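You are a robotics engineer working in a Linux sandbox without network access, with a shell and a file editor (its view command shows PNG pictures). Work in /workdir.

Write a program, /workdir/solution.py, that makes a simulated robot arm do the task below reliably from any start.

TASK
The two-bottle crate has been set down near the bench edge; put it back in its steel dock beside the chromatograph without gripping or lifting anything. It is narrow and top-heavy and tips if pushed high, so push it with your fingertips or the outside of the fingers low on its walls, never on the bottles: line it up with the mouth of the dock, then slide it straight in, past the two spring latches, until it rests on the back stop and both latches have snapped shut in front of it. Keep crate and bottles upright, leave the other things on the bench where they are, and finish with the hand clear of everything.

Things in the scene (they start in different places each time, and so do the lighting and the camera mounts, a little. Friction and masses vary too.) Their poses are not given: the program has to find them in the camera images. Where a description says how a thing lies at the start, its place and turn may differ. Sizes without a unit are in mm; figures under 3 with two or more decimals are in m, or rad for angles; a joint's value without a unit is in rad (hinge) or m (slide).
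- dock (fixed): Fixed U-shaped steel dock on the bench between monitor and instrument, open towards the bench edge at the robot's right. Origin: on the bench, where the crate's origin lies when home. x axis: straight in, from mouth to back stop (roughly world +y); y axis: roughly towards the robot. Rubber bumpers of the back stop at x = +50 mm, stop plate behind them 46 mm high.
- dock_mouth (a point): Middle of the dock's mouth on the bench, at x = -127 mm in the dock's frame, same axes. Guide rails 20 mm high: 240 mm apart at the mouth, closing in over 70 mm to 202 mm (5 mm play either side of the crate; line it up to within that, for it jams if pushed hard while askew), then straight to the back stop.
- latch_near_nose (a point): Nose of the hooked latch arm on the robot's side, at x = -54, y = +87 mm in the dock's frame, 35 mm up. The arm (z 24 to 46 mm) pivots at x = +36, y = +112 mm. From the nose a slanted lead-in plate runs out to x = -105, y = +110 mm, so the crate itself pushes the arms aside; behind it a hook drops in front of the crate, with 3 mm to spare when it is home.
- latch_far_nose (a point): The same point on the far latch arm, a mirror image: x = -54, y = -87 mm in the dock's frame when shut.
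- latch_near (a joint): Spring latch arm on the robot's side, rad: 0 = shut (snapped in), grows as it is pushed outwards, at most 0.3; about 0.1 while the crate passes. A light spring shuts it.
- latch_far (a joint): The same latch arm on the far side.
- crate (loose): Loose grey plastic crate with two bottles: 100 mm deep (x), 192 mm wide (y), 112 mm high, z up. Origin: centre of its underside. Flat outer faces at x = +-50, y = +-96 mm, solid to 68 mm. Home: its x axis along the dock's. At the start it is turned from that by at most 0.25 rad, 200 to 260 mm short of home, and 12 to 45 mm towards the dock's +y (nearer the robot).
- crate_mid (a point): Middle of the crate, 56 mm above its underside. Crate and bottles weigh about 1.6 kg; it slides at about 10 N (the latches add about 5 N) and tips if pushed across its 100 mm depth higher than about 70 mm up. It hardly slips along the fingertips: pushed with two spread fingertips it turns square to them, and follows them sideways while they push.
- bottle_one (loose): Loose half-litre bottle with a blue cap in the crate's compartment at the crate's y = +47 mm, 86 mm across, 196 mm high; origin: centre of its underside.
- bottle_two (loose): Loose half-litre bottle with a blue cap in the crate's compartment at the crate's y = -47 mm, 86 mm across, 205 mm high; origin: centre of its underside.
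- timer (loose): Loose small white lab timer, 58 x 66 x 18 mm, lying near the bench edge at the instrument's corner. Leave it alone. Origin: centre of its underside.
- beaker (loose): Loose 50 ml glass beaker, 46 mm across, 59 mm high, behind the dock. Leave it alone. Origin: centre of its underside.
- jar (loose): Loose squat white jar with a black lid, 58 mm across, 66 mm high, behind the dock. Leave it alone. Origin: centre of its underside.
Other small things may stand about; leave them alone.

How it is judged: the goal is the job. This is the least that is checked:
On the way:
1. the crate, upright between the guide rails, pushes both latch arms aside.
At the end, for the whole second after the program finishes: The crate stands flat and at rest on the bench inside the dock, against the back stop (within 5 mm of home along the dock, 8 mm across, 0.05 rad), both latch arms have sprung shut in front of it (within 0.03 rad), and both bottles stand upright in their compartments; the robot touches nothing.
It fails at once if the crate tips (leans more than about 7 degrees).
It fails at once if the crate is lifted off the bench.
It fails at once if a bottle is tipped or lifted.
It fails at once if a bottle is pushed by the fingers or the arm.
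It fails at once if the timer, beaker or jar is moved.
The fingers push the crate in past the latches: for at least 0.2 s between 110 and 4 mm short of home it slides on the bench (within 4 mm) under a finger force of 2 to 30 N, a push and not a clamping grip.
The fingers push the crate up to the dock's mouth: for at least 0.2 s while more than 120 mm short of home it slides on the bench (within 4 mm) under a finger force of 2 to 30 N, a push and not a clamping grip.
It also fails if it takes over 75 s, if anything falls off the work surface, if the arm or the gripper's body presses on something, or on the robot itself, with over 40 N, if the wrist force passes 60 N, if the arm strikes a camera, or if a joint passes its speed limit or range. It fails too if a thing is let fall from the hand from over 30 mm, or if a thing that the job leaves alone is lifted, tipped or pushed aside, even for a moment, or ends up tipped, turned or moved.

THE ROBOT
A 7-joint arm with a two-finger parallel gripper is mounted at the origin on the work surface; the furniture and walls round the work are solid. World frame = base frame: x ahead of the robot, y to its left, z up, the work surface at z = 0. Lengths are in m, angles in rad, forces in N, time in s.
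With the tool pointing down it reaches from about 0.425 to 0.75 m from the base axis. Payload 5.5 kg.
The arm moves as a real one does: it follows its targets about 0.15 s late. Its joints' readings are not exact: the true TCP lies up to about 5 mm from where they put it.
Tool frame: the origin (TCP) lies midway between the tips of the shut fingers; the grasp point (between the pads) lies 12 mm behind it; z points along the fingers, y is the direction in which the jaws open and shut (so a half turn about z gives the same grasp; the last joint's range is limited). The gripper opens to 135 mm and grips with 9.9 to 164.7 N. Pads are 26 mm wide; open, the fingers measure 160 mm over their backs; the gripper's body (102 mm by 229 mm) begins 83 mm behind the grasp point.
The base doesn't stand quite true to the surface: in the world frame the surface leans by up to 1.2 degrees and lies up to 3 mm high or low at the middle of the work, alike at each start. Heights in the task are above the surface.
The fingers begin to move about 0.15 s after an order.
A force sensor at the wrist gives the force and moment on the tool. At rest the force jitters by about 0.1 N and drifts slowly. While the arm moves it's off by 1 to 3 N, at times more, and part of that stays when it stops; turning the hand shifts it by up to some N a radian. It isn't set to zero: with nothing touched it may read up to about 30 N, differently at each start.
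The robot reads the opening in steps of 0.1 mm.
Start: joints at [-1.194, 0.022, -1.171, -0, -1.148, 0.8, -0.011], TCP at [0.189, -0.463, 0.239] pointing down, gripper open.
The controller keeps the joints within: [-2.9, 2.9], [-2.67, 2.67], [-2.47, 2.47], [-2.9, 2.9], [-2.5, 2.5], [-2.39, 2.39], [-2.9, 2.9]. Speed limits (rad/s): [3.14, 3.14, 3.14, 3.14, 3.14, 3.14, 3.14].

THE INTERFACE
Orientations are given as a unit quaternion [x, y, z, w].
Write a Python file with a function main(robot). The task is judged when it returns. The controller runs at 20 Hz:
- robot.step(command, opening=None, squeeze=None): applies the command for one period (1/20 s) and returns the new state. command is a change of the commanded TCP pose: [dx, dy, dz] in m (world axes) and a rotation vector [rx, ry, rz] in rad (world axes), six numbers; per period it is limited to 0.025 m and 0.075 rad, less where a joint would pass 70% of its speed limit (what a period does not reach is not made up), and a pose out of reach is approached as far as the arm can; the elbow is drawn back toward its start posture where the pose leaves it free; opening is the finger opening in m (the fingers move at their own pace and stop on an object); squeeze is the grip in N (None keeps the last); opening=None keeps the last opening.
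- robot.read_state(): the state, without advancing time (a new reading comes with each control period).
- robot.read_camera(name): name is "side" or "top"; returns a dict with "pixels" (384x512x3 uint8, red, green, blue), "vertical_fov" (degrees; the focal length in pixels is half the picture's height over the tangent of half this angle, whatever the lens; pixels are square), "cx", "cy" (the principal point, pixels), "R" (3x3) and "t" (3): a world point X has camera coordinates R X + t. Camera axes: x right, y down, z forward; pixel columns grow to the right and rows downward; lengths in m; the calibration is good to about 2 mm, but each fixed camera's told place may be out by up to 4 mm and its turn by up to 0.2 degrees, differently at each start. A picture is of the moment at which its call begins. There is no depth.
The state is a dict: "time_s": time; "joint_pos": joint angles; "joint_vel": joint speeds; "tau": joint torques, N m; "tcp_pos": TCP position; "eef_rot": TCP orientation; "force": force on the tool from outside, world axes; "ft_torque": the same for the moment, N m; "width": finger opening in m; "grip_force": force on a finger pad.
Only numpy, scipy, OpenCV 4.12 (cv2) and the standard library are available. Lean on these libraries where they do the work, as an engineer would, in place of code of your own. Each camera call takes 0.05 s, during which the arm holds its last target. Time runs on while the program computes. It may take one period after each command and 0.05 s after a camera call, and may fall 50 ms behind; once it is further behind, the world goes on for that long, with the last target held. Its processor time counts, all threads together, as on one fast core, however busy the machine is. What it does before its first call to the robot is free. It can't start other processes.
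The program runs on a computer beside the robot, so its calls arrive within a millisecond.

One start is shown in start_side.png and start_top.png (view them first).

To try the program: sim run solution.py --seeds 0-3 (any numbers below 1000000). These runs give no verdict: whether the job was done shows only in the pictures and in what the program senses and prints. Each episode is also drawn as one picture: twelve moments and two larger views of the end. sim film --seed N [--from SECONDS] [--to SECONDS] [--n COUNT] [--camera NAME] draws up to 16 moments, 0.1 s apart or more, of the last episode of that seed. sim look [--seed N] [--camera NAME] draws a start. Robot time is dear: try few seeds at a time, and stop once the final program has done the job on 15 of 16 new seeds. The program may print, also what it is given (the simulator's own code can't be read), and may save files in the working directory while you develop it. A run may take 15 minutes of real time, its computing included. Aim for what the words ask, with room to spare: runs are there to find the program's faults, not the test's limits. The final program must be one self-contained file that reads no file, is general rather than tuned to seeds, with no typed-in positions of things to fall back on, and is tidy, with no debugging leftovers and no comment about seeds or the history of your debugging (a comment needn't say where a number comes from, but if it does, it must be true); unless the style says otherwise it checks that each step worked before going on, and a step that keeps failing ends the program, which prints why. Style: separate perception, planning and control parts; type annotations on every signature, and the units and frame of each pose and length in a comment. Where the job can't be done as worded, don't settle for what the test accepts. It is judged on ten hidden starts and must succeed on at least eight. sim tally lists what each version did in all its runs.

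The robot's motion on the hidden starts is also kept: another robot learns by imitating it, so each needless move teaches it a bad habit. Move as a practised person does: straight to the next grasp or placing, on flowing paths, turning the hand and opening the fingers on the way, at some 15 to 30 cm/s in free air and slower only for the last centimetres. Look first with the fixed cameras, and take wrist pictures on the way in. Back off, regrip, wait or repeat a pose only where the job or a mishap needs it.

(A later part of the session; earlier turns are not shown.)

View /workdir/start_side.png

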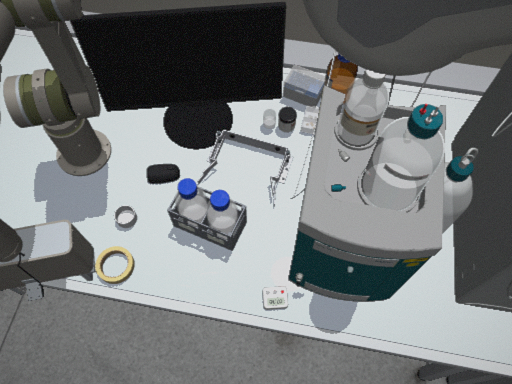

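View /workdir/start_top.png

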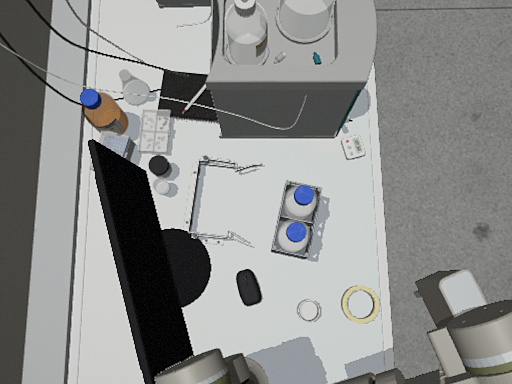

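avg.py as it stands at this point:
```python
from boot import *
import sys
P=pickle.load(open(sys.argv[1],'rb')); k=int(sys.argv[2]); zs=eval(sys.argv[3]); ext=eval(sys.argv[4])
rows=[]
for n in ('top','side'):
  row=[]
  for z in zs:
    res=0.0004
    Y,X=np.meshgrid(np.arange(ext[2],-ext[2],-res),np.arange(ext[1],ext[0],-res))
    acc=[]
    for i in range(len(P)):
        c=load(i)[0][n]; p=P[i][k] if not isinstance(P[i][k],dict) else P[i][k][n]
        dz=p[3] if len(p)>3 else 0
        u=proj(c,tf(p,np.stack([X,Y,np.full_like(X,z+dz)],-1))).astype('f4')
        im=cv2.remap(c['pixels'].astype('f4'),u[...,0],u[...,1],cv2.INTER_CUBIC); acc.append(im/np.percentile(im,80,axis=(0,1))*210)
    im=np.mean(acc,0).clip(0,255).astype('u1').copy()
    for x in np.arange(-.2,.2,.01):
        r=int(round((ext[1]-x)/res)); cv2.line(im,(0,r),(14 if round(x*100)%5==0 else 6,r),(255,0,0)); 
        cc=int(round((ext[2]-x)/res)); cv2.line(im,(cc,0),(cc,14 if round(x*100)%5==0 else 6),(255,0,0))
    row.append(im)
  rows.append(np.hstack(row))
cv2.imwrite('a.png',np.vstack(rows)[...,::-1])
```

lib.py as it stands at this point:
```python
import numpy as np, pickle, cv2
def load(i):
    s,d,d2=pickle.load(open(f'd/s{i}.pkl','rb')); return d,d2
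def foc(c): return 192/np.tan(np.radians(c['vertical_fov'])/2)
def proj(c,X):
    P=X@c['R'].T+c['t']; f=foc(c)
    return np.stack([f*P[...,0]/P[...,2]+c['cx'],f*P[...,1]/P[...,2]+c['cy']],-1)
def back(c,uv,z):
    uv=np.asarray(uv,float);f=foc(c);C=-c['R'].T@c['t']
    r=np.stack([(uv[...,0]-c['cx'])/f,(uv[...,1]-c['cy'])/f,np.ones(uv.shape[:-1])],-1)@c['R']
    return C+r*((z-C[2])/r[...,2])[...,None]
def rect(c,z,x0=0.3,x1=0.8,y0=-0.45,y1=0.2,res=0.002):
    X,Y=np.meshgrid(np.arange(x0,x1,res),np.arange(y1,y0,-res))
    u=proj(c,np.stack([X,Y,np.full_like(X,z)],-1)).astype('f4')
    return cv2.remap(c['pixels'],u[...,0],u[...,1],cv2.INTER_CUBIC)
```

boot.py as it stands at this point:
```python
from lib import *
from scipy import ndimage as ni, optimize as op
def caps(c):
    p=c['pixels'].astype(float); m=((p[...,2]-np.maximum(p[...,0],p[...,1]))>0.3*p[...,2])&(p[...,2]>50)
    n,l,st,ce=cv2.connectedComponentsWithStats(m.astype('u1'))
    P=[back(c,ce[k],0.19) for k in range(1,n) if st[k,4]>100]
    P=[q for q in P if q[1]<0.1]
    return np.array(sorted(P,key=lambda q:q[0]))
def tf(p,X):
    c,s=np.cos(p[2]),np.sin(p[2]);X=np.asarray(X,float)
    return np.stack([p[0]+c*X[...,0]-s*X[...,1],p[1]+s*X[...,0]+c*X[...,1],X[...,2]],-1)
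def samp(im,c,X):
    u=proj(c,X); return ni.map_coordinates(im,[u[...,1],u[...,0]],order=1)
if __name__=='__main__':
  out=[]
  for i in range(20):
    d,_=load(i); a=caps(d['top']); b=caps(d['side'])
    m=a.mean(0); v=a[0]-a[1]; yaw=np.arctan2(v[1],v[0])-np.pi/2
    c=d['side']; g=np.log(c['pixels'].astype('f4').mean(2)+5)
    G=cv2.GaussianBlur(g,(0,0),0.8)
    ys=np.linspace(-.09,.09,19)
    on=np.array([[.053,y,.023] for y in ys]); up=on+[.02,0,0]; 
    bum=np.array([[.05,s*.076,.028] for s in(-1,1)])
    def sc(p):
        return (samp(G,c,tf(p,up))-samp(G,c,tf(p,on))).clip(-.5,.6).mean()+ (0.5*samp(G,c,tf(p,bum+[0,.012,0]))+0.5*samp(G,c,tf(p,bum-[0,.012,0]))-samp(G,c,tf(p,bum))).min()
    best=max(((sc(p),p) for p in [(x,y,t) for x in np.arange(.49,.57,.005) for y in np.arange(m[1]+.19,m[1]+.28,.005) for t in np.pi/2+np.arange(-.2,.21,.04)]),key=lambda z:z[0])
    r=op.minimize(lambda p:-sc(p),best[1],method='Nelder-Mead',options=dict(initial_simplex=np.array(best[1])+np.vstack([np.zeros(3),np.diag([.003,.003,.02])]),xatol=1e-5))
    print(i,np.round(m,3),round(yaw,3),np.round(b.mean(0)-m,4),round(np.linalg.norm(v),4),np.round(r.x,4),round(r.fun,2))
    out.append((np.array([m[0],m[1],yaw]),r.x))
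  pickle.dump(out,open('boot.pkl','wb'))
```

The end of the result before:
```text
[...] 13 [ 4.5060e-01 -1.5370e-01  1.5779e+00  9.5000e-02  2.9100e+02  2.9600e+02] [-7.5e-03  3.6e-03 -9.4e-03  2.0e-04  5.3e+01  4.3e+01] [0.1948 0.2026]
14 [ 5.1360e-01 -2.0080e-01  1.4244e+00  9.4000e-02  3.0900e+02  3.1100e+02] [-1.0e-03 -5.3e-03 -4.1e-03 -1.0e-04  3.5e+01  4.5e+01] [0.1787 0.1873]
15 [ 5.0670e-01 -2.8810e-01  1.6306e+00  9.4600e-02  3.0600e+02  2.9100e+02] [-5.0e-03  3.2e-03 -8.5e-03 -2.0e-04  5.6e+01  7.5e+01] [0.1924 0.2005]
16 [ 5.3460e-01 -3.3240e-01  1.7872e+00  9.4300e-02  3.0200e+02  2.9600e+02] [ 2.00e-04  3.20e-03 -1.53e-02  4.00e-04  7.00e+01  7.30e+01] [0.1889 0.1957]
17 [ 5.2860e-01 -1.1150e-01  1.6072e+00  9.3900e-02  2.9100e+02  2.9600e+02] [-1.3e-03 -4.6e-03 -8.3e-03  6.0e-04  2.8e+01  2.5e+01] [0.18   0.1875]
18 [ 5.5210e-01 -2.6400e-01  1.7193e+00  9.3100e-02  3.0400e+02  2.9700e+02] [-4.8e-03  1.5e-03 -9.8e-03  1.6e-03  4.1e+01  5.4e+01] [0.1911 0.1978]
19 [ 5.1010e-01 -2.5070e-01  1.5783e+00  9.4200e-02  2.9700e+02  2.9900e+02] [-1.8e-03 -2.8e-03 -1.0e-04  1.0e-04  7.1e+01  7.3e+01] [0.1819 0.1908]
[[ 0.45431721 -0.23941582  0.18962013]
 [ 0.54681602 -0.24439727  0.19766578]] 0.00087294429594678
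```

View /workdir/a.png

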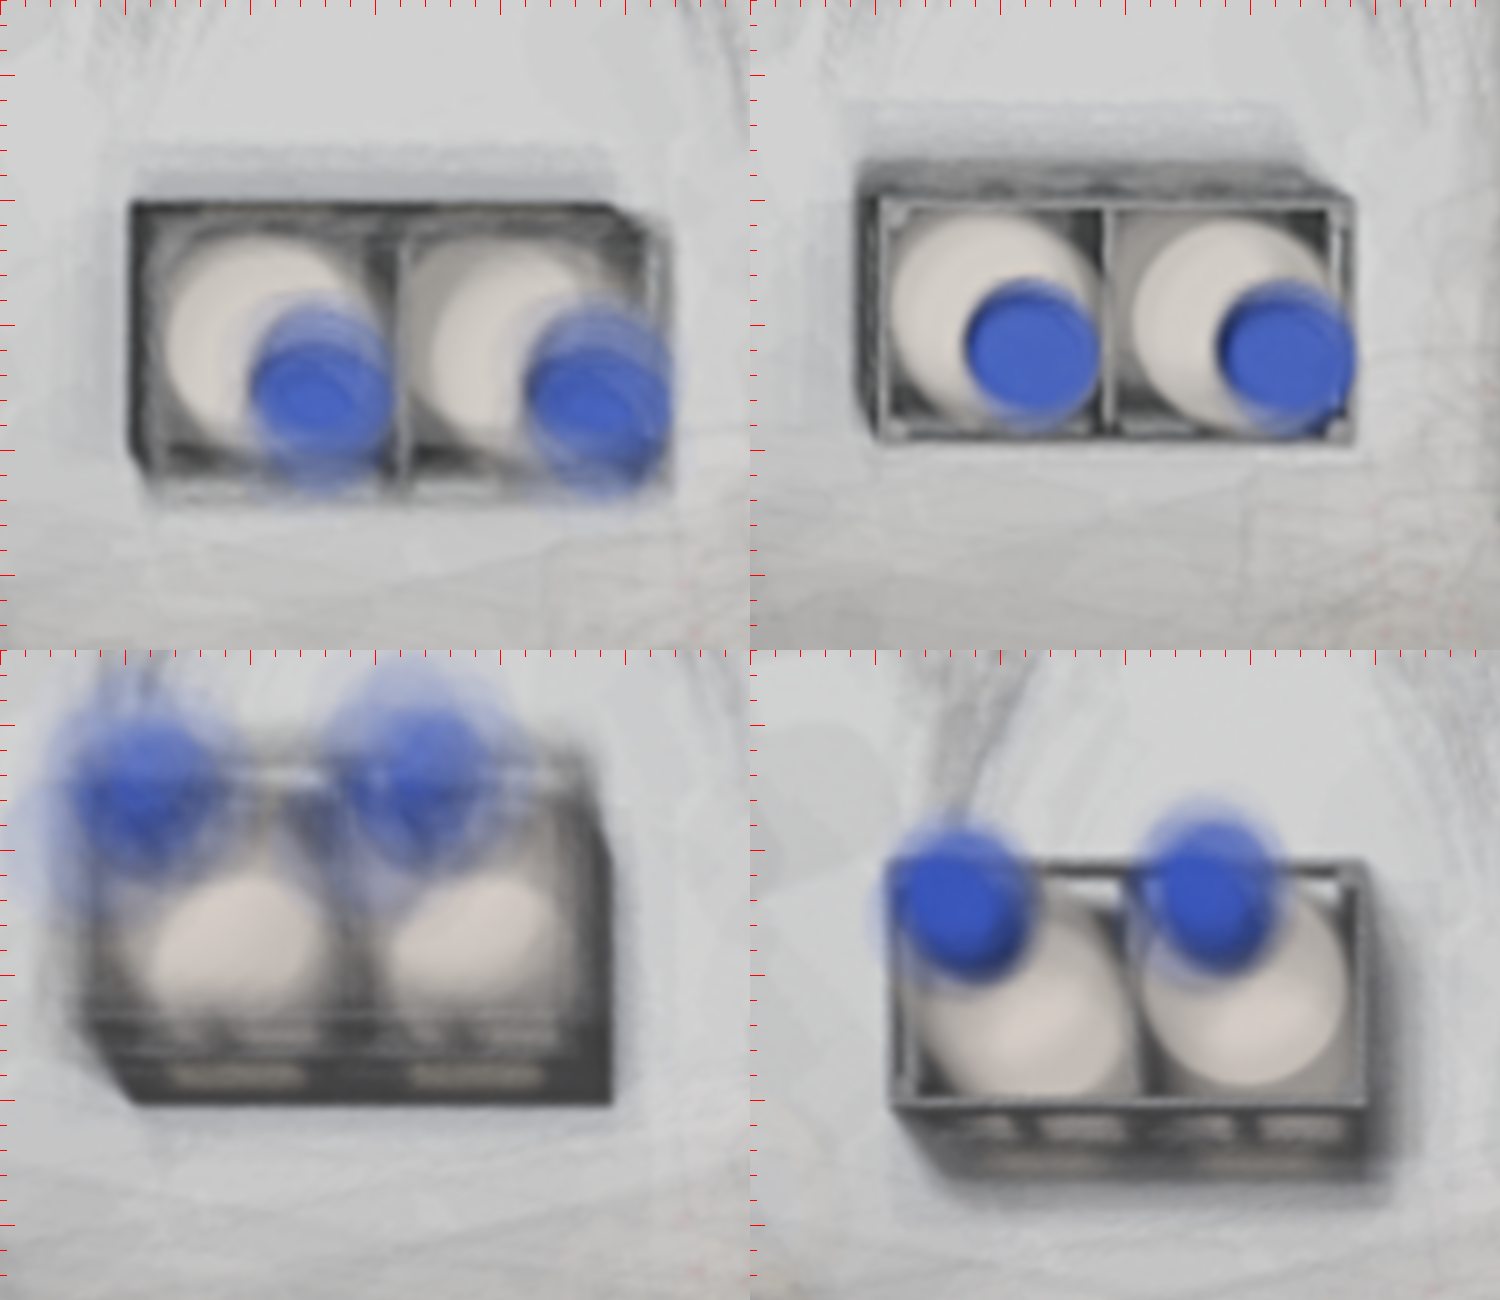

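```bash
cd /workdir; cat > cal.py <<'E'
from boot import *
np.set_printoptions(suppress=True,precision=4,linewidth=200)
B=pickle.load(open('boot.pkl','rb'));B2=pickle.load(open('boot2.pkl','rb'))
def blob(c,s):
    g=cv2.GaussianBlur(np.log(c['pixels'].astype('f4').mean(2)+5),(0,0),s)
    xx=cv2.Sobel(g,-1,2,0,ksize=1);yy=cv2.Sobel(g,-1,0,2,ksize=1);xy=cv2.Sobel(g,-1,1,1,ksize=3)/4
    return ((xx+yy)/2-np.hypot((xx-yy)/2,xy))*s*s
def L(q):
    return dict(bn=[.051,q[0],q[1]],bf=[.051,-q[0],q[1]],pn=[.036,.112,q[2]],pf=[.036,-.112,q[2]],
      s1n=[q[3],q[5],q[8]],s1f=[q[3],-q[5],q[8]],s2n=[q[4],q[5],q[8]],s2f=[q[4],-q[5],q[8]],s3n=[q[6],q[7],q[8]],s3f=[q[6],-q[7],q[8]])
q0=np.array([.075,.03,.05,.007,-.029,.12,.07,.075,.004])
use={'side':['bn','bf','pn','pf','s1f','s2f'],'top':['pf','s1n','s2n','s3n','s3f']}
obs=[];poses=[]
for i in range(20):
    d,_=load(i)
    for n in d:
        c=d[n];b1=blob(c,1.0);b2=blob(c,1.5);p=np.array(B[i][1])+[0,0.003,0]
        if n=='top': p[:2]+=B2[i][0]['top'][:2]-B2[i][0]['side'][:2]
        lm=L(q0);X=np.array([lm[k] for k in use[n]]);big=np.array([k[0]!='s' for k in use[n]])
        def sc(p):
            W=tf(p,X);return np.sqrt(np.where(big,samp(b2,c,W),samp(b1,c,W)).clip(0)).sum()
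        p=max([p+[a,b,t] for a in np.arange(-.006,.0061,.0015) for b in np.arange(-.009,.0091,.0015) for t in(-.015,0,.015)],key=sc)
        for k,x,bg in zip(use[n],X,big):
            u=proj(c,tf(p,x));im=b2 if bg else b1
            g=np.arange(-1.5,1.51,.1);U,V=np.meshgrid(u[0]+g,u[1]+g);r=ni.map_coordinates(im,[V,U],order=3);j=r.argmax()
            obs.append((len(poses),c,k,np.array([U.flat[j],V.flat[j]]),r.max(),n))
        poses.append(p)
def res(v):
    lm=L(v[:9]);P=v[9:].reshape(-1,3)
    return np.concatenate([proj(c,tf(P[j],lm[k]))-u for j,c,k,u,_,_ in obs]+[(v[:9]-q0)*20])
r=op.least_squares(res,np.concatenate([q0,np.ravel(poses)]),loss='soft_l1',f_scale=.3,x_scale=.001)
print(r.x[:9]);e=r.fun[:-9].reshape(-1,2)
for n in use:
  for k in use[n]:
    m=[o[2]==k and o[5]==n for o in obs];a=np.array([o[4] for o in obs])[m];print(n,k,e[m].mean(0),e[m].std(0),a.min().round(3),np.median(a).round(3))
P=r.x[9:].reshape(20,2,3)
def rel(d,c):
    v=np.array(c[:2])-d[:2];cs,s=np.cos(d[2]),np.sin(d[2]);return np.array([(cs*v[0]+s*v[1])*1e3,(-s*v[0]+cs*v[1])*1e3,c[2]-d[2]])
for i in range(20):
    a=rel(P[i,0],B2[i][0]['side']);b=rel(P[i,1],B2[i][0]['top']);print(i,a.round(3),(a-b).round(3),(P[i,0]-P[i,1]))
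pickle.dump([({'side':P[i,0],'top':P[i,1]},) for i in range(20)],open('dock.pkl','wb'))
E
python3 cal.py; python3 avg.py dock.pkl 0 "[0.003,0.046]" "[-.14,.1,.15]"
```

View /workdir/a.png

```text
[ 0.0744  0.0381  0.0563  0.0059 -0.0298  0.1186  0.0681  0.0742  0.0121]
side bn [-0.0674  0.1037] [0.1829 0.1831] 0.075 0.24
side bf [-0.0234 -0.1037] [0.1698 0.1553] 0.055 0.242
side pn [-0.1066 -0.1623] [0.3903 0.3015] -0.026 0.159
side pf [ 0.0384 -0.0273] [0.2614 0.3566] 0.086 0.15
side s1f [0.1644 0.0728] [0.2957 0.3023] 0.059 0.137
side s2f [0.0115 0.0205] [0.2646 0.0999] 0.102 0.144
top pf [0.0068 0.1248] [0.1533 0.1262] 0.101 0.145
top s1n [ 0.0088 -0.0121] [0.1242 0.1193] 0.077 0.159
top s2n [-0.0191 -0.031 ] [0.094  0.1852] 0.084 0.178
top s3n [-0.0345 -0.0156] [0.2881 0.1372] 0.045 0.17
top s3f [-0.0014 -0.0196] [0.1686 0.0903] 0.074 0.177
0 [-229.237   25.096   -0.14 ] [ 9.118  6.372 -0.01 ] [-0.0012 -0.0043  0.0065]
1 [-211.9     32.002    0.226] [ 8.922  5.906 -0.003] [ 0.008  -0.013  -0.0058]
2 [-234.95    36.198   -0.174] [ 8.402  6.892 -0.002] [ 0.0027 -0.0029  0.0035]
3 [-238.066   42.568   -0.098] [10.001  7.427 -0.003] [ 0.0062 -0.005  -0.005 ]
4 [-221.684   26.22    -0.143] [ 8.941  7.663 -0.005] [ 0.0063 -0.009   0.0049]
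5 [-250.251   48.54    -0.13 ] [ 7.793  9.139 -0.002] [ 0.0041 -0.0053  0.001 ]
6 [-210.821   17.126    0.171] [ 8.208  6.487 -0.005] [ 0.0065 -0.0016 -0.006 ]
7 [-202.071   27.796   -0.114] [11.107  4.524 -0.003] [ 0.0006 -0.0071 -0.0019]
8 [-244.587   30.509   -0.119] [10.09   8.296 -0.006] [ 0.0056 -0.0094 -0.0007]
9 [-249.849   21.482   -0.208] [ 7.465 -0.376  0.015] [-0.0065 -0.004  -0.0107]
10 [-245.235   31.972   -0.223] [9.801 8.018 0.024] [ 0.0016 -0.002  -0.0039]
11 [-194.42    32.964    0.008] [7.232 6.569 0.001] [ 0.0113 -0.0038 -0.0047]
12 [-210.663   27.673    0.093] [ 9.373  4.076 -0.013] [ 0.0005 -0.0072  0.0004]
13 [-196.146   46.82     0.151] [ 7.853  6.151 -0.007] [-0.0021 -0.0053 -0.0027]
14 [-217.311   27.288   -0.135] [7.539 5.073 0.002] [ 0.0052 -0.013  -0.0059]
15 [-217.957   15.668    0.159] [8.816 6.818 0.001] [ 0.0029 -0.0066 -0.0092]
16 [-249.248   37.239    0.1  ] [ 9.75   6.139 -0.014] [ 0.0077 -0.0059 -0.0014]
17 [-217.591   13.941   -0.031] [10.045  4.403 -0.005] [ 0.0045 -0.0144 -0.0035]
18 [-224.007   15.571    0.115] [ 6.982  3.822 -0.006] [ 0.0001 -0.0054 -0.0042]
19 [-218.03    29.553    0.007] [9.006 5.91  0.001] [ 0.0043 -0.0119 -0.0007]
```

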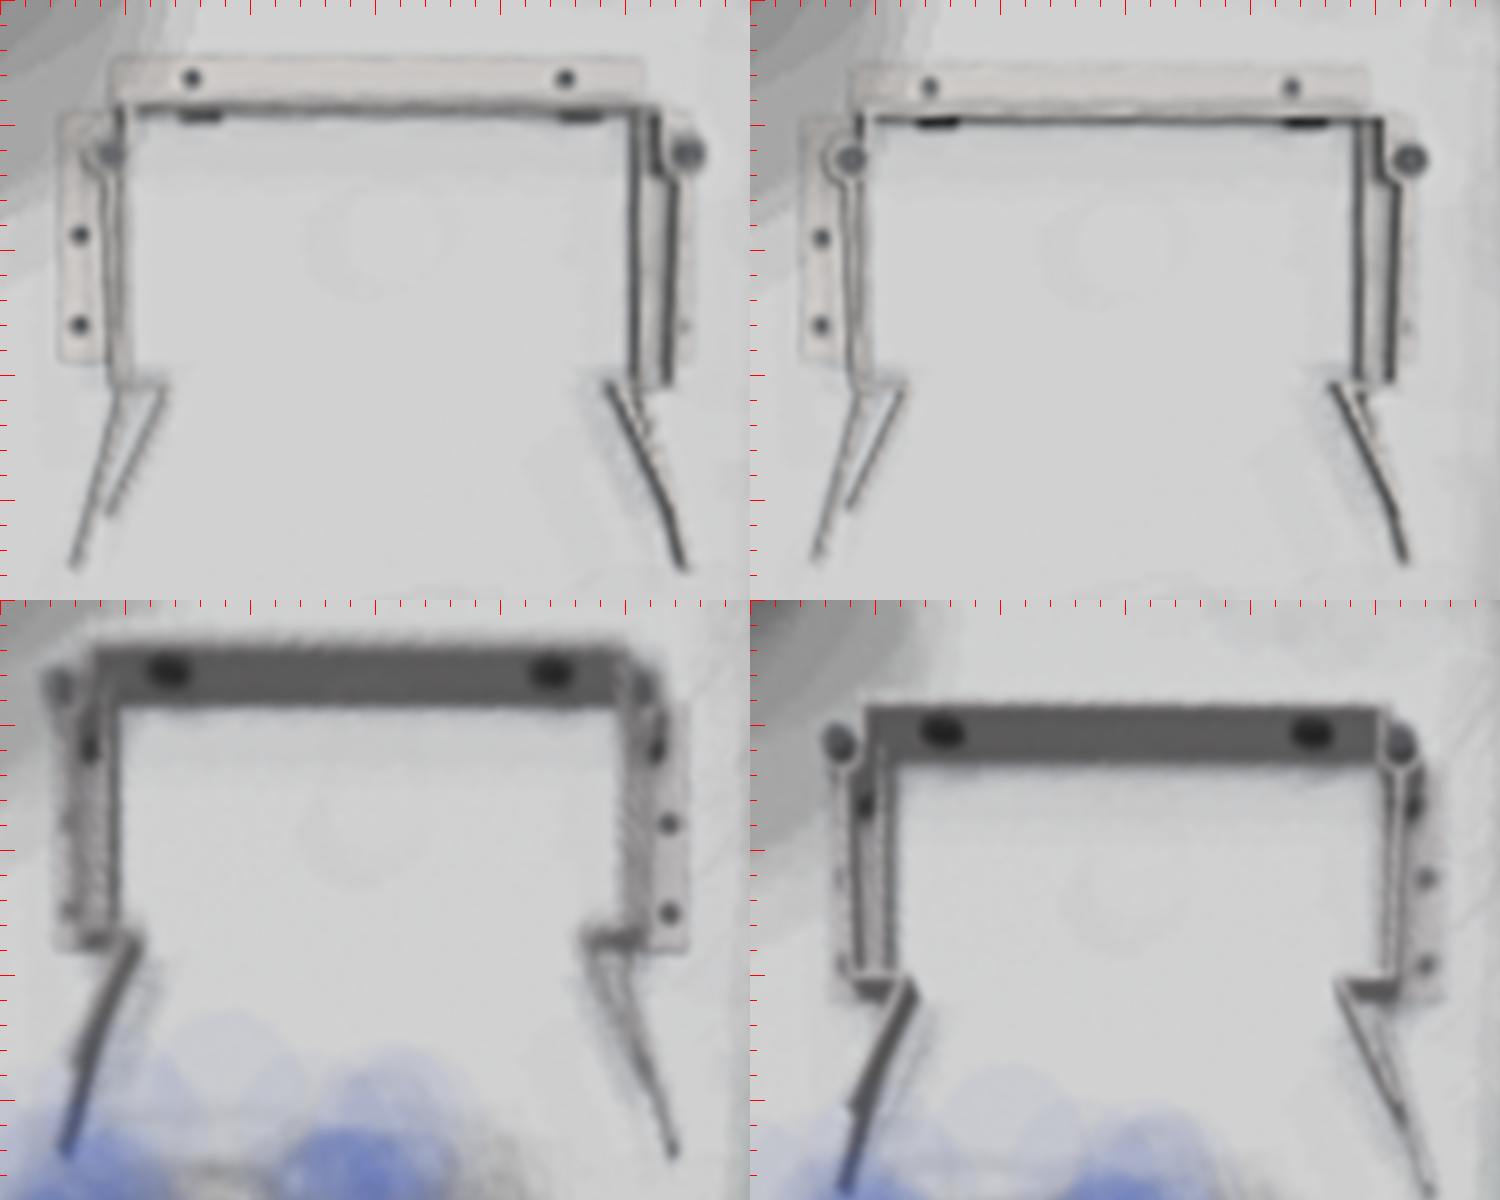

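```bash
cd /workdir; cat > ex1.py <<'E'
import numpy as np, pickle
from scipy.spatial.transform import Rotation as Ro
def ori(psi,t):
    z=np.array([np.sin(t)*np.cos(psi),np.sin(t)*np.sin(psi),-np.cos(t)]);y=np.array([np.sin(psi),-np.cos(psi),0])
    return Ro.from_matrix(np.c_[np.cross(y,z),y,z])
def main(robot):
    s=robot.read_state();p=s['tcp_pos'].copy();r=Ro.from_quat(s['eef_rot']);log=[];pics=[]
    def go(P,R,T,o):
        nonlocal p,r
        p0,r0=p,r;n=int(T*20);dv=(R*r0.inv()).as_rotvec()
        for k in range(1,n+9):
            u=min(k/n,1);u=u*u*(3-2*u);pn=p0+(np.array(P)-p0)*u;rn=Ro.from_rotvec(dv*u)*r0
            s=robot.step(np.r_[pn-p,(rn*r.inv()).as_rotvec()],opening=o);p,r=pn,rn;log.append((p,r.as_quat(),s))
        print(np.round(s['tcp_pos']-p,4),np.round((Ro.from_quat(s['eef_rot'])*r.inv()).as_rotvec(),3),np.round(s['joint_pos'],2),np.round(s['force'],1))
        pics.append((s,{n:robot.read_camera(n) for n in('side','top')}))
    go([.45,-.48,.12],ori(1.57,.52),2,.11)
    go([.545,-.43,.045],ori(1.75,.52),1.5,.11)
    go([.50,-.45,.045],ori(1.3,.6),1.5,.135)
    pickle.dump((log,pics),open('ex1.pkl','wb'))
E
sim run ex1.py --seeds 16; ls pics
```

```text
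seed 16: ran (7.8 s)
  peaks (forces smoothed over 0.04 s; joint_speed as a share of its limit): {'wrist_N': 1.26, 'joint_speed': 0.25}
  printed:
    [ 0.0006 -0.0021  0.0015] [-0.006 -0.002 -0.001] [-1.03  1.08 -0.25  0.33 -0.55  1.68  0.69] [1.9 0.5 2.4]
    [ 0.0009 -0.0016  0.0012] [-0.004 -0.003 -0.   ] [-0.85  1.31 -0.1   0.31 -0.26  1.89  0.66] [1.9 0.3 2.3]
    [-0.0009  0.0013  0.0005] [0.001 0.002 0.001] [-1.05  0.99 -0.57  0.46 -0.57  1.43  0.9 ] [1.1 1.5 1.9]
seed 16 drawn, picture: /workdir/pics/film_21_16.png
1 run
film_21_16.png
look_1.png
```

View /workdir/pics/film_21_16.png

```bash
cd /workdir; cat > v3.py <<'E'
from lib import *
log,pics=pickle.load(open('ex1.pkl','rb'))
cv2.imwrite('a.png',np.vstack([np.hstack([cv2.resize(p[1][n]['pixels'][sl],None,fx=2.2,fy=2.2,interpolation=cv2.INTER_CUBIC) for p in pics]) for n,sl in(('side',np.s_[150:384,50:330]),('top',np.s_[90:324,232:512]))])[...,::-1])
np.set_printoptions(suppress=True,precision=3,linewidth=200)
for p,q,s in log[::4]: print(s['time_s'],p,s['tcp_pos']-p,s['joint_pos'],s['force'])
E
python3 v3.py
```

View /workdir/a.png

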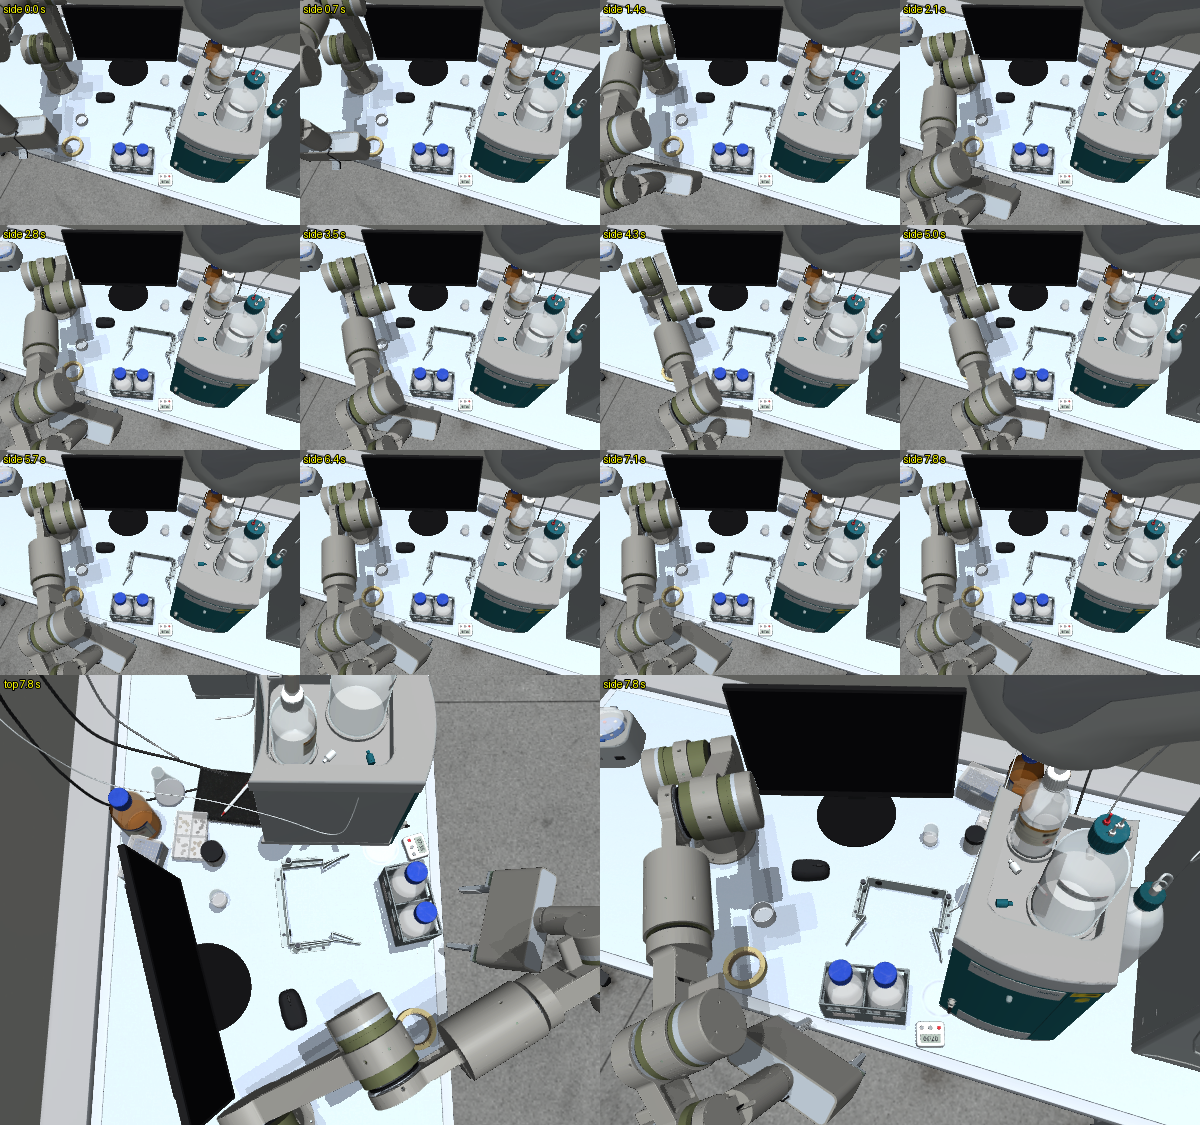

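```text
0.05 [ 0.189 -0.463  0.238] [-0.  0.  0.] [-1.194  0.023 -1.172  0.    -1.148  0.8   -0.011] [ 3.297 -0.922  3.623]
0.25 [ 0.2   -0.463  0.233] [-0.009 -0.001  0.005] [-1.192  0.031 -1.164  0.    -1.147  0.802 -0.002] [ 2.773 -1.046  4.195]
0.45 [ 0.223 -0.465  0.223] [-0.018 -0.001  0.008] [-1.173  0.084 -1.126  0.005 -1.13   0.834  0.041] [2.692 0.431 3.24 ]
0.65 [ 0.254 -0.467  0.209] [-0.024 -0.     0.011] [-1.145  0.175 -1.059  0.022 -1.102  0.887  0.111] [ 2.7   -0.72   2.743]
0.85 [ 0.29  -0.469  0.192] [-0.027 -0.     0.013] [-1.116  0.295 -0.964  0.05  -1.061  0.962  0.198] [ 2.763 -0.41   2.476]
1.05 [ 0.329 -0.472  0.175] [-0.029 -0.     0.013] [-1.091  0.437 -0.845  0.09  -1.007  1.058  0.294] [ 1.81  -0.686  4.049]
1.25 [ 0.367 -0.474  0.157] [-0.028 -0.001  0.013] [-1.071  0.59  -0.71   0.139 -0.938  1.173  0.392] [ 1.624 -1.471  3.105]
1.45 [ 0.402 -0.477  0.142] [-0.025 -0.001  0.012] [-1.056  0.744 -0.569  0.195 -0.855  1.302  0.488] [3.011 0.973 2.897]
1.65 [ 0.429 -0.479  0.13 ] [-0.02  -0.001  0.009] [-1.045  0.887 -0.433  0.251 -0.758  1.437  0.576] [ 1.966 -0.06   2.292]
1.85 [ 0.446 -0.48   0.122] [-0.012 -0.001  0.005] [-1.035  1.004 -0.321  0.297 -0.659  1.564  0.646] [2.302 0.359 1.92 ]
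2.05 [ 0.45 -0.48  0.12] [-0.003 -0.001  0.001] [-1.03   1.071 -0.259  0.325 -0.586  1.648  0.685] [2.593 0.843 1.942]
2.25 [ 0.45 -0.48  0.12] [-0.    -0.001  0.001] [-1.028  1.081 -0.252  0.33  -0.561  1.672  0.692] [2.043 1.018 2.636]
2.55 [ 0.45 -0.48  0.12] [ 0.    -0.001 -0.   ] [-1.027  1.081 -0.258  0.331 -0.547  1.681  0.693] [1.509 1.118 2.113]
2.75 [ 0.457 -0.476  0.114] [-0.005 -0.003  0.003] [-1.022  1.081 -0.264  0.33  -0.54   1.685  0.693] [1.058 0.671 1.794]
2.95 [ 0.471 -0.469  0.104] [-0.008 -0.005  0.011] [-1.005  1.085 -0.265  0.331 -0.523  1.692  0.688] [2.31  0.711 3.819]
3.15 [ 0.488 -0.46   0.09 ] [-0.011 -0.004  0.01 ] [-0.977  1.114 -0.257  0.329 -0.498  1.704  0.681] [2.114 0.671 2.659]
3.35 [ 0.507 -0.45   0.075] [-0.013 -0.006  0.011] [-0.944  1.155 -0.229  0.322 -0.462  1.727  0.674] [1.249 0.446 2.7  ]
3.55 [ 0.524 -0.441  0.061] [-0.012 -0.006  0.01 ] [-0.91   1.203 -0.191  0.318 -0.416  1.762  0.668] [2.51  0.642 2.405]
3.75 [ 0.538 -0.434  0.051] [-0.009 -0.005  0.008] [-0.879  1.255 -0.147  0.316 -0.359  1.811  0.665] [2.228 0.765 1.905]
3.95 [ 0.545 -0.43   0.045] [-0.004 -0.002  0.004] [-0.857  1.298 -0.111  0.314 -0.303  1.861  0.663] [2.095 0.35  2.137]
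4.15 [ 0.545 -0.43   0.045] [-0.    -0.001  0.001] [-0.849  1.313 -0.101  0.313 -0.272  1.887  0.661] [2.203 0.593 1.395]
4.35 [ 0.545 -0.43   0.045] [ 0.001 -0.002  0.001] [-0.848  1.313 -0.101  0.313 -0.262  1.893  0.66 ] [2.219 0.707 2.037]
4.65 [ 0.544 -0.431  0.045] [ 0.     0.001 -0.002] [-0.848  1.312 -0.113  0.312 -0.257  1.896  0.66 ] [1.763 0.275 1.159]
4.85 [ 0.539 -0.433  0.045] [ 0.003  0.003 -0.001] [-0.854  1.279 -0.157  0.313 -0.279  1.862  0.672] [3.089 0.073 2.096]
5.05 [ 0.531 -0.436  0.045] [ 0.004  0.003 -0.001] [-0.88   1.224 -0.234  0.333 -0.327  1.79   0.702] [2.144 0.273 1.823]
5.25 [ 0.522 -0.44   0.045] [ 0.005  0.003 -0.001] [-0.914  1.161 -0.323  0.359 -0.379  1.707  0.745] [1.752 0.262 2.14 ]
5.45 [ 0.514 -0.444  0.045] [ 0.005  0.003 -0.001] [-0.953  1.101 -0.41   0.388 -0.428  1.626  0.792] [1.051 1.288 1.578]
5.65 [ 0.506 -0.447  0.045] [ 0.004  0.003 -0.001] [-0.989  1.048 -0.486  0.414 -0.471  1.553  0.836] [0.727 1.036 1.923]
5.85 [ 0.501 -0.449  0.045] [ 0.002  0.002 -0.001] [-1.02   1.009 -0.542  0.437 -0.507  1.493  0.872] [1.284 1.377 1.577]
6.05 [ 0.5   -0.45   0.045] [0.001 0.    0.   ] [-1.039  0.989 -0.569  0.452 -0.535  1.454  0.893] [0.892 1.737 1.636]
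6.25 [ 0.5   -0.45   0.045] [-0.001  0.001 -0.   ] [-1.044  0.988 -0.57   0.456 -0.554  1.437  0.899] [1.15  1.199 1.889]
```

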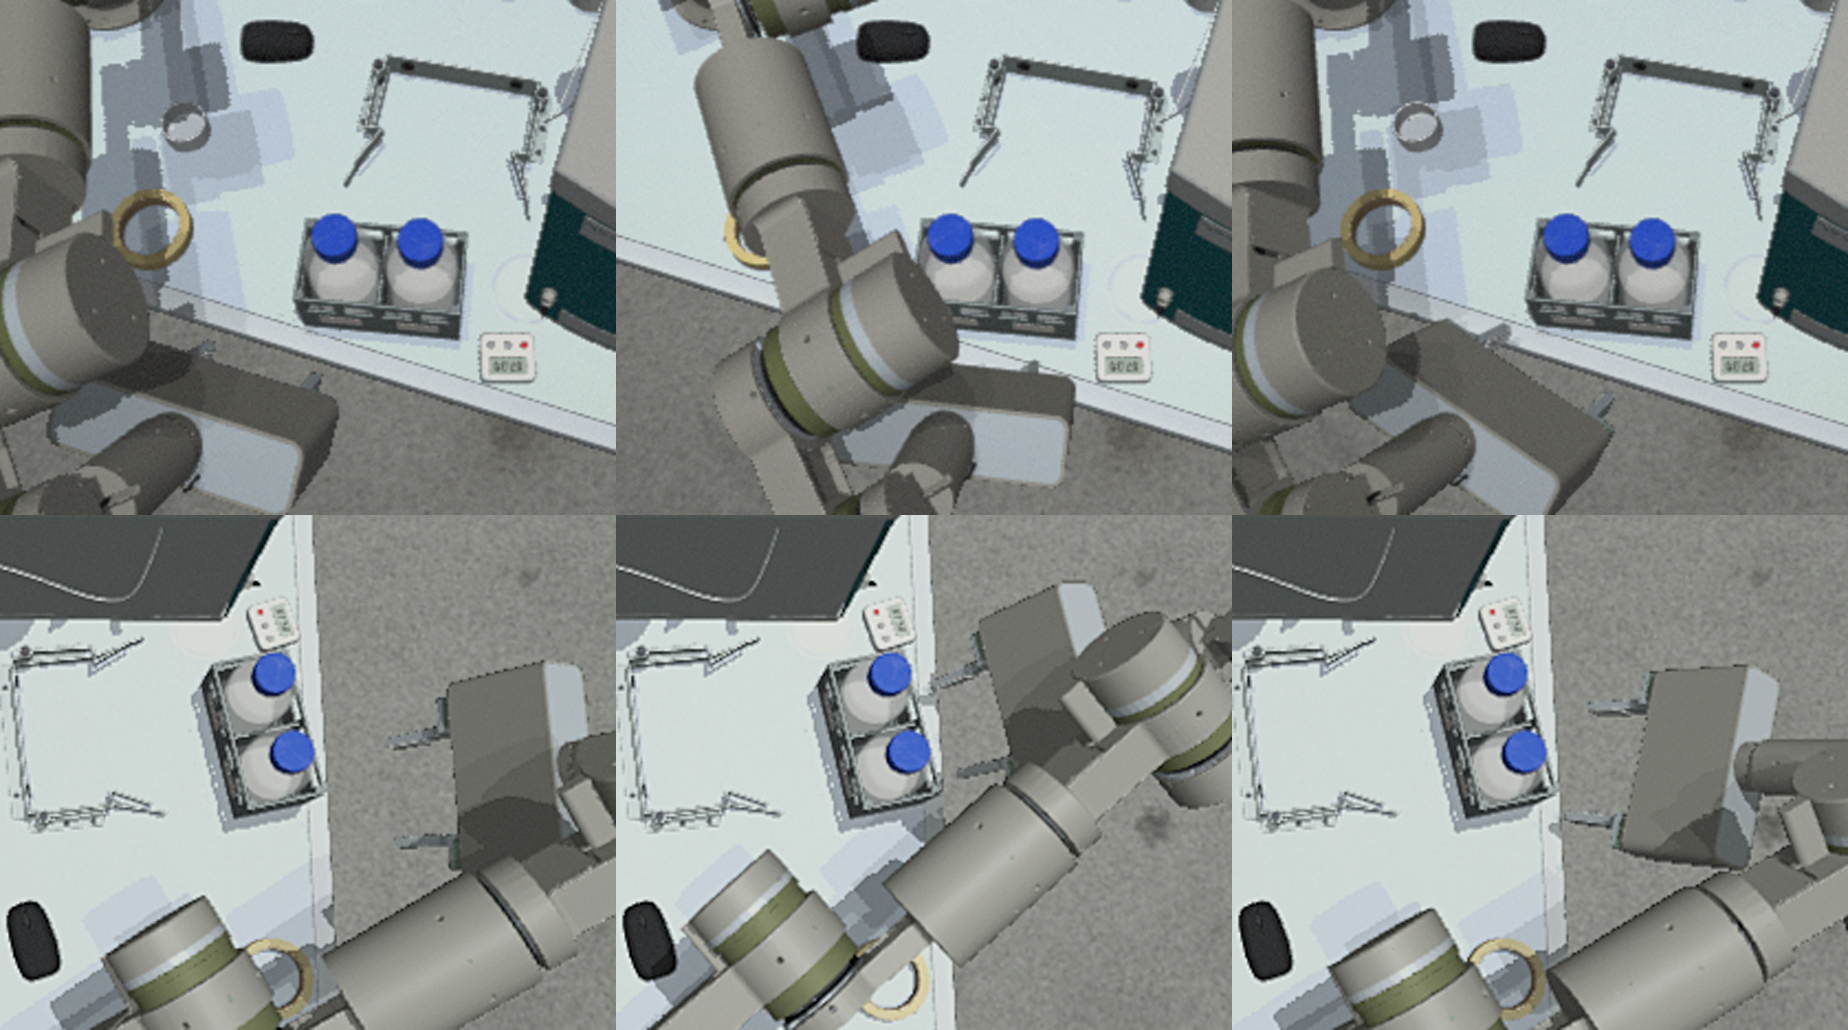

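```bash
cd /workdir; cat > perc.py <<'E'
"""Push the two-bottle crate back into its dock with two spread fingertips.

Units are m, rad, N and s throughout. Frames:
  world  the robot's base frame, z up.
  dock   origin where the crate's origin lies when home, x straight in, y towards the robot.
  crate  origin at the centre of its underside, x through its depth, y along its width.
A planar pose is an array (x, y, yaw) in the frame that its comment names.
"""
from __future__ import annotations

from dataclasses import dataclass
from typing import Any, Callable

import cv2
import numpy as np
from scipy import ndimage, optimize
from scipy.spatial.transform import Rotation

Array = np.ndarray


class TaskError(Exception):
    """A step failed and the job cannot go on."""


# ---------------------------------------------------------------- planar geometry

def wrap(angle: float) -> float:
    """The same angle (rad) within +-pi."""
    return (angle + np.pi) % (2 * np.pi) - np.pi


def place(pose: Array, points: Array) -> Array:
    """Points (..., 2 or more; m) given in a pose's own frame, in its parent frame.

    Columns after x and y pass unchanged. Poses (..., 3) broadcast against the points.
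    """
    pose, points = np.asarray(pose, float), np.asarray(points, float)
    cos, sin = np.cos(pose[..., 2]), np.sin(pose[..., 2])
    x = pose[..., 0] + cos * points[..., 0] - sin * points[..., 1]
    y = pose[..., 1] + sin * points[..., 0] + cos * points[..., 1]
    rest = [np.broadcast_to(points[..., k], x.shape) for k in range(2, points.shape[-1])]
    return np.stack([x, y, *rest], axis=-1)


def compose(frame: Array, pose: Array) -> Array:
    """A planar pose given in `frame`, in that frame's parent."""
    return np.append(place(frame, pose[:2]), frame[2] + pose[2])


def relative(frame: Array, pose: Array) -> Array:
    """A planar pose as seen from `frame`; both are given in the same parent frame."""
    return np.append(place([0, 0, -frame[2]], pose[:2] - frame[:2]), wrap(pose[2] - frame[2]))


# ---------------------------------------------------------------- perception

CAMERAS = ("side", "top")

# Blue caps, m: radius, side height, heights of their middles above the bench
# (bottle one, bottle two) and distance apart.
CAP_RADIUS, CAP_SIDE = 0.024, 0.022
CAP_HEIGHTS = (0.187, 0.196)
CAP_SPACING = 0.094

# Dark spots on the dock that each camera sees: x, y, z in the dock frame (m), size (pixels).
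DOCK_SPOTS = {
    "side": np.array([[0.051, 0.0745, 0.030, 1.5], [0.051, -0.0745, 0.030, 1.5],    # bumpers
                      [0.036, 0.112, 0.048, 1.5], [0.036, -0.112, 0.048, 1.5],      # pivots
                      [0.006, -0.1186, 0.004, 1.0], [-0.030, -0.1186, 0.004, 1.0]]),  # screws
    "top": np.array([[0.036, -0.112, 0.048, 1.5],                                   # far pivot
                     [0.068, 0.0742, 0.004, 1.0], [0.068, -0.0742, 0.004, 1.0],     # screws
                     [0.006, 0.1186, 0.004, 1.0], [-0.030, 0.1186, 0.004, 1.0]]),
}


class Picture:
    """One camera picture with its calibration."""

    def __init__(self, shot: dict[str, Any]) -> None:
        self.rgb = shot["pixels"].astype(np.float32)
        self.focal = self.rgb.shape[0] / 2 / np.tan(np.radians(shot["vertical_fov"]) / 2)  # pixels
        self.centre = np.array([shot["cx"], shot["cy"]])                                   # pixels
        self.rot, self.shift = np.asarray(shot["R"]), np.asarray(shot["t"])
        self.eye = -self.rot.T @ self.shift                                                # world, m

    def project(self, points: Array) -> Array:
        """Pixels (..., 2; column, row) of world points (..., 3; m)."""
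        local = points @ self.rot.T + self.shift
        return self.focal * local[..., :2] / local[..., 2:] + self.centre

    def at_height(self, pixel: Array, height: float) -> Array:
        """World point (m) at a height (m) that is seen at a pixel."""
        ray = np.append((pixel - self.centre) / self.focal, 1.0) @ self.rot
        return self.eye + ray * (height - self.eye[2]) / ray[2]

    def sample(self, layer: Array, points: Array) -> Array:
        """Values of an image layer where world points (..., 3; m) are seen."""
        pixels = self.project(points)
        return ndimage.map_coordinates(layer, [pixels[..., 1], pixels[..., 0]], order=1)

    def brightness(self, blur: float) -> Array:
        """Log brightness, blurred by `blur` pixels; its contrasts hardly depend on the lighting."""
        return cv2.GaussianBlur(np.log(self.rgb.mean(axis=2) + 5), (0, 0), blur)

    def dark_marks(self, size: float) -> tuple[Array, Array]:
        """Layers that respond to dark spots and to dark lines of about `size` pixels."""
        grey = self.brightness(size)
        xx, yy = cv2.Sobel(grey, -1, 2, 0, ksize=1), cv2.Sobel(grey, -1, 0, 2, ksize=1)
        mean, spread = (xx + yy) / 2, np.hypot((xx - yy) / 2, cv2.Sobel(grey, -1, 1, 1) / 4)
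        return (mean - spread).clip(0) * size ** 2, (mean + spread).clip(0) * size ** 2


def find_caps(picture: Picture) -> list[tuple[Array, float]]:
    """Centre (pixels) of each blue patch, and its area as a share of a whole cap's."""
    red, blue = picture.rgb[..., 0], picture.rgb[..., 2]
    blueness = (blue - red) / (blue + red + 20)
    labels, _ = ndimage.label(blueness > 0.2)
    caps = []
    for index, box in enumerate(ndimage.find_objects(labels), start=1):
        if (labels[box] == index).sum() < 100:
            continue
        box = tuple(slice(max(side.start - 3, 0), side.stop + 3) for side in box)
        patch = labels[box] == index
        full = np.median(blueness[box][patch])
        cover = ((blueness[box] / full - 0.3) / 0.4).clip(0, 1) * ndimage.binary_dilation(patch)
        pixel = np.array(ndimage.center_of_mass(cover))[::-1] + [box[1].start, box[0].start]
        sight = picture.at_height(pixel, np.mean(CAP_HEIGHTS)) - picture.eye
        distance = np.linalg.norm(sight)
        outline = (np.pi * CAP_RADIUS ** 2 * abs(sight[2])
                   + 2 * CAP_RADIUS * CAP_SIDE * np.hypot(*sight[:2])) / distance      # m^2
        depth = sight @ picture.rot[2]
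        caps.append((pixel, cover.sum() / (outline * picture.focal ** 2 * distance / depth ** 3)))
    return caps


def find_crate(picture: Picture) -> Array | None:
    """Planar pose of the crate (world) from its bottles' caps; None unless both show in full."""
    caps = [pixel for pixel, share in find_caps(picture) if abs(share - 1) < 0.2]
    for pixel_one in caps:
        for pixel_two in caps:
            one = picture.at_height(pixel_one, CAP_HEIGHTS[0])[:2]
            two = picture.at_height(pixel_two, CAP_HEIGHTS[1])[:2]
            across = one - two
            if across[0] < 0 and abs(np.linalg.norm(across) - CAP_SPACING) < 0.005:
                return np.append((one + two) / 2, np.arctan2(-across[0], across[1]))
    return None


def grid(*axes: Array) -> Array:
    """All combinations (n, len(axes)) of the values on the axes."""
    return np.stack(np.meshgrid(*axes), axis=-1).reshape(-1, len(axes))


def spot_strengths(picture: Picture, spots: Array) -> Callable[[Array], Array]:
    """A function from dock poses (..., 3; world) to how well each of the spots shows there."""
    layers = {size: np.sqrt(picture.dark_marks(size)[0]) for size in set(spots[:, 3])}

    def strengths(poses: Array) -> Array:
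        return np.stack([picture.sample(layers[spot[3]], place(poses, spot[:3]))
                         for spot in spots], axis=-1)
    return strengths


def guess_dock(side: Picture, crate: Array) -> Array:
    """Rough planar pose of the dock (world), from its dark stop plate in the side picture.

    The search covers the region ahead of the crate (planar pose, world) that the task allows.
    """
    starts = grid(np.arange(-0.275, -0.185, 0.004), np.arange(0.0, 0.060, 0.004),
                  np.arange(-0.30, 0.31, 0.03))                 # crate poses in the dock frame
    yaws = crate[2] - starts[:, 2]
    turned = place(np.column_stack([0 * yaws, 0 * yaws, yaws]), starts[:, :2])
    poses = np.column_stack([crate[:2] - turned, yaws])
    plate = grid([0.054], np.linspace(-0.09, 0.09, 7), [0.030])  # dock frame
    grey = side.brightness(0.8)
    contrast = (side.sample(grey, place(poses[:, None], plate + [0.018, 0, 0]))
                - side.sample(grey, place(poses[:, None], plate))).clip(-0.5, 0.5)
    spots = spot_strengths(side, DOCK_SPOTS["side"])(poses)
    return poses[np.argmax(contrast.mean(axis=1) + 2 * spots.mean(axis=1))]


def fit_dock(picture: Picture, spots: Array, guess: Array) -> Array:
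    """Planar pose of the dock (world) near a guess that best matches its dark spots."""
    strengths = spot_strengths(picture, spots)
    shifts = np.arange(-0.008, 0.0081, 0.001)
    poses = guess + grid(shifts, shifts, np.arange(-0.03, 0.031, 0.01))
    best = poses[np.argmax(strengths(poses).sum(axis=1))]
    scale = np.array([0.001, 0.001, 0.01])
    fit = optimize.minimize(
        lambda step: -strengths((best + step * scale)[None]).sum(), np.zeros(3), method="Nelder-Mead",
        options={"initial_simplex": np.vstack([np.zeros(3), np.eye(3) / 2]), "xatol": 0.05, "fatol": 0.01})
    pose = best + fit.x * scale
    if np.median(strengths(pose[None])) < 0.2:
        raise TaskError("the dock is not to be seen in front of the crate")
    return pose
E
cat > t1.py <<'E'
from perc import *
from lib import load
import time,pickle
np.set_printoptions(suppress=True,precision=3,linewidth=200)
A=[];K=[1e3,1e3,1]
for i in range(20):
  R=[]
  for d in load(i):
    t=time.process_time()
    P={n:Picture(d[n]) for n in d};C={n:find_crate(P[n]) for n in P}
    t1=time.process_time()
    g=guess_dock(P['side'],C['side'])
    D={'side':fit_dock(P['side'],DOCK_SPOTS['side'],g)}
    D['top']=fit_dock(P['top'],DOCK_SPOTS['top'],compose(C['top'],relative(C['side'],D['side'])))
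    r={n:relative(D[n],C[n])*K for n in P};R.append(r)
  t2=time.process_time()
  print(i,(r['side']+r['top'])/2,r['side']-r['top'],(R[0]['side']-r['side']),(R[0]['top']-r['top']),round(D['side'][2]-D['top'][2],3),np.array([[s for _,s in find_caps(P[n])][-2:] for n in P]).ravel(),round(t1-t,3),round(t2-t1,3), [np.median(spot_strengths(P[n],DOCK_SPOTS[n])(D[n][None])).round(2) for n in P])
  A.append(r['side']-r['top'])
print(np.mean(A,0),np.std(A,0))
E
OMP_NUM_THREADS=1 python3 t1.py
```

```text
0 [-238.082   20.393   -0.13 ] [2.002 0.829 0.002] [0.013 0.059 0.   ] [ 0.304 -0.647  0.003] -0.007 [ 1.009 10.346  0.986  0.969] 0.039 0.259 [np.float64(0.38), np.float64(0.38)]
1 [-218.508   29.525    0.224] [4.397 2.433 0.   ] [ 0.006 -0.006  0.   ] [-0.04   0.029  0.   ] -0.008 [0.994 9.89  0.999 0.981] 0.026 0.268 [np.float64(0.4), np.float64(0.3)]
2 [-241.408   33.479   -0.177] [ 3.786  6.203 -0.011] [ 0.003 -0.078  0.   ] [-0.017 -0.069  0.001] 0.012 [ 1.003 10.169  0.988  0.975] 0.025 0.279 [np.float64(0.32), np.float64(0.33)]
3 [-245.12    38.716   -0.097] [ 3.648  4.499 -0.005] [ 0.458  0.316 -0.001] [ 0.01  -0.018 -0.   ] -0.003 [0.974 0.995 0.989 0.986] 0.031 0.294 [np.float64(0.39), np.float64(0.38)]
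4 [-228.98    22.487   -0.142] [4.403 2.75  0.001] [0.476 0.506 0.   ] [-0.031  0.205  0.   ] -0.003 [0.873 0.913 0.98  0.959] 0.018 0.218 [np.float64(0.28), np.float64(0.35)]
5 [-256.276   44.07    -0.128] [ 2.611  4.922 -0.   ] [-0.024  0.117 -0.001] [ 0.43   0.809 -0.003] -0.0 [10.247  0.991  0.996  0.98 ] 0.019 0.196 [np.float64(0.32), np.float64(0.37)]
6 [-218.042   14.146    0.175] [ 2.851  5.604 -0.012] [ 0.705  0.908 -0.005] [ 0.338  1.115 -0.004] 0.003 [ 1.001 10.399  0.968  0.961] 0.021 0.194 [np.float64(0.41), np.float64(0.32)]
7 [-210.4     26.089   -0.112] [ 5.367  3.389 -0.002] [-0.08   0.268 -0.001] [ 0.331 -0.708  0.004] 0.0 [0.997 0.99  0.976 0.966] 0.033 0.22 [np.float64(0.31), np.float64(0.38)]
8 [-251.496   27.767   -0.121] [ 5.591  6.432 -0.013] [ 0.009 -0.001  0.002] [ 0.014  0.002 -0.   ] 0.005 [0.9   0.951 0.991 0.981] 0.016 0.197 [np.float64(0.29), np.float64(0.4)]
9 [-255.772   25.252   -0.223] [ 4.283  3.372 -0.006] [-0.271 -0.434  0.001] [-0.     0.039 -0.   ] 0.007 [0.934 0.952 0.981 0.966] 0.017 0.236 [np.float64(0.32), np.float64(0.34)]
10 [-252.794   26.828   -0.235] [5.386 5.666 0.014] [ 0.021 -0.026  0.001] [-0.02   0.149  0.   ] 0.001 [0.929 6.488 0.991 0.959] 0.022 0.282 [np.float64(0.27), np.float64(0.3)]
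11 [-200.525   29.913    0.006] [ 2.548  4.68  -0.002] [-0.035 -0.073  0.   ] [ 0.078  0.146 -0.   ] -0.001 [1.581 1.958 0.988 0.97 ] 0.033 0.26 [np.float64(0.34), np.float64(0.36)]
12 [-217.282   25.427    0.101] [ 4.432  1.202 -0.006] [-0.178  0.074  0.   ] [-0.045  0.006 -0.   ] -0.0 [ 0.993 10.532  0.981  0.985] 0.018 0.207 [np.float64(0.43), np.float64(0.35)]
13 [-203.854   41.875    0.159] [ 2.764  2.906 -0.007] [ 0.061  0.029 -0.   ] [ 0.014  0.163 -0.001] -0.001 [ 1.026 10.925  0.973  0.956] 0.017 0.212 [np.float64(0.35), np.float64(0.36)]
14 [-223.65    24.666   -0.133] [ 2.759  3.814 -0.005] [-0.604 -1.022  0.004] [ 0.02  -0.083 -0.   ] 0.003 [0.996 9.812 0.985 0.967] 0.015 0.191 [np.float64(0.41), np.float64(0.41)]
15 [-224.326   12.155    0.16 ] [3.904 0.776 0.007] [-0.154  1.316 -0.005] [-0.031  0.025  0.   ] -0.015 [10.59   0.993  0.919  0.953] 0.023 0.284 [np.float64(0.4), np.float64(0.28)]
16 [-256.313   34.686    0.105] [ 3.782  1.983 -0.005] [-0.066 -0.089  0.001] [0.081 0.94  0.   ] -0.007 [0.971 0.975 0.979 0.979] 0.025 0.334 [np.float64(0.45), np.float64(0.36)]
17 [-226.127   11.618   -0.027] [ 5.207  3.598 -0.005] [-0.05  -0.179  0.001] [ 0.001  0.235 -0.   ] -0.001 [ 0.994 10.575  0.959  0.962] 0.023 0.279 [np.float64(0.42), np.float64(0.31)]
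18 [-230.478   13.664    0.119] [ 1.046 -0.777  0.001] [ 0.096 -0.532 -0.001] [ 0.039 -0.098  0.   ] -0.012 [ 0.987 10.141  0.973  0.967] 0.016 0.241 [np.float64(0.39), np.float64(0.38)]
19 [-224.898   26.524    0.007] [3.228 4.054 0.001] [-0.131  0.387  0.   ] [-0.593  0.805 -0.003] -0.0 [0.995 9.886 0.987 0.967] 0.021 0.221 [np.float64(0.41), np.float64(0.36)]
[ 3.7    3.417 -0.003] [1.194 1.9   0.006]
```

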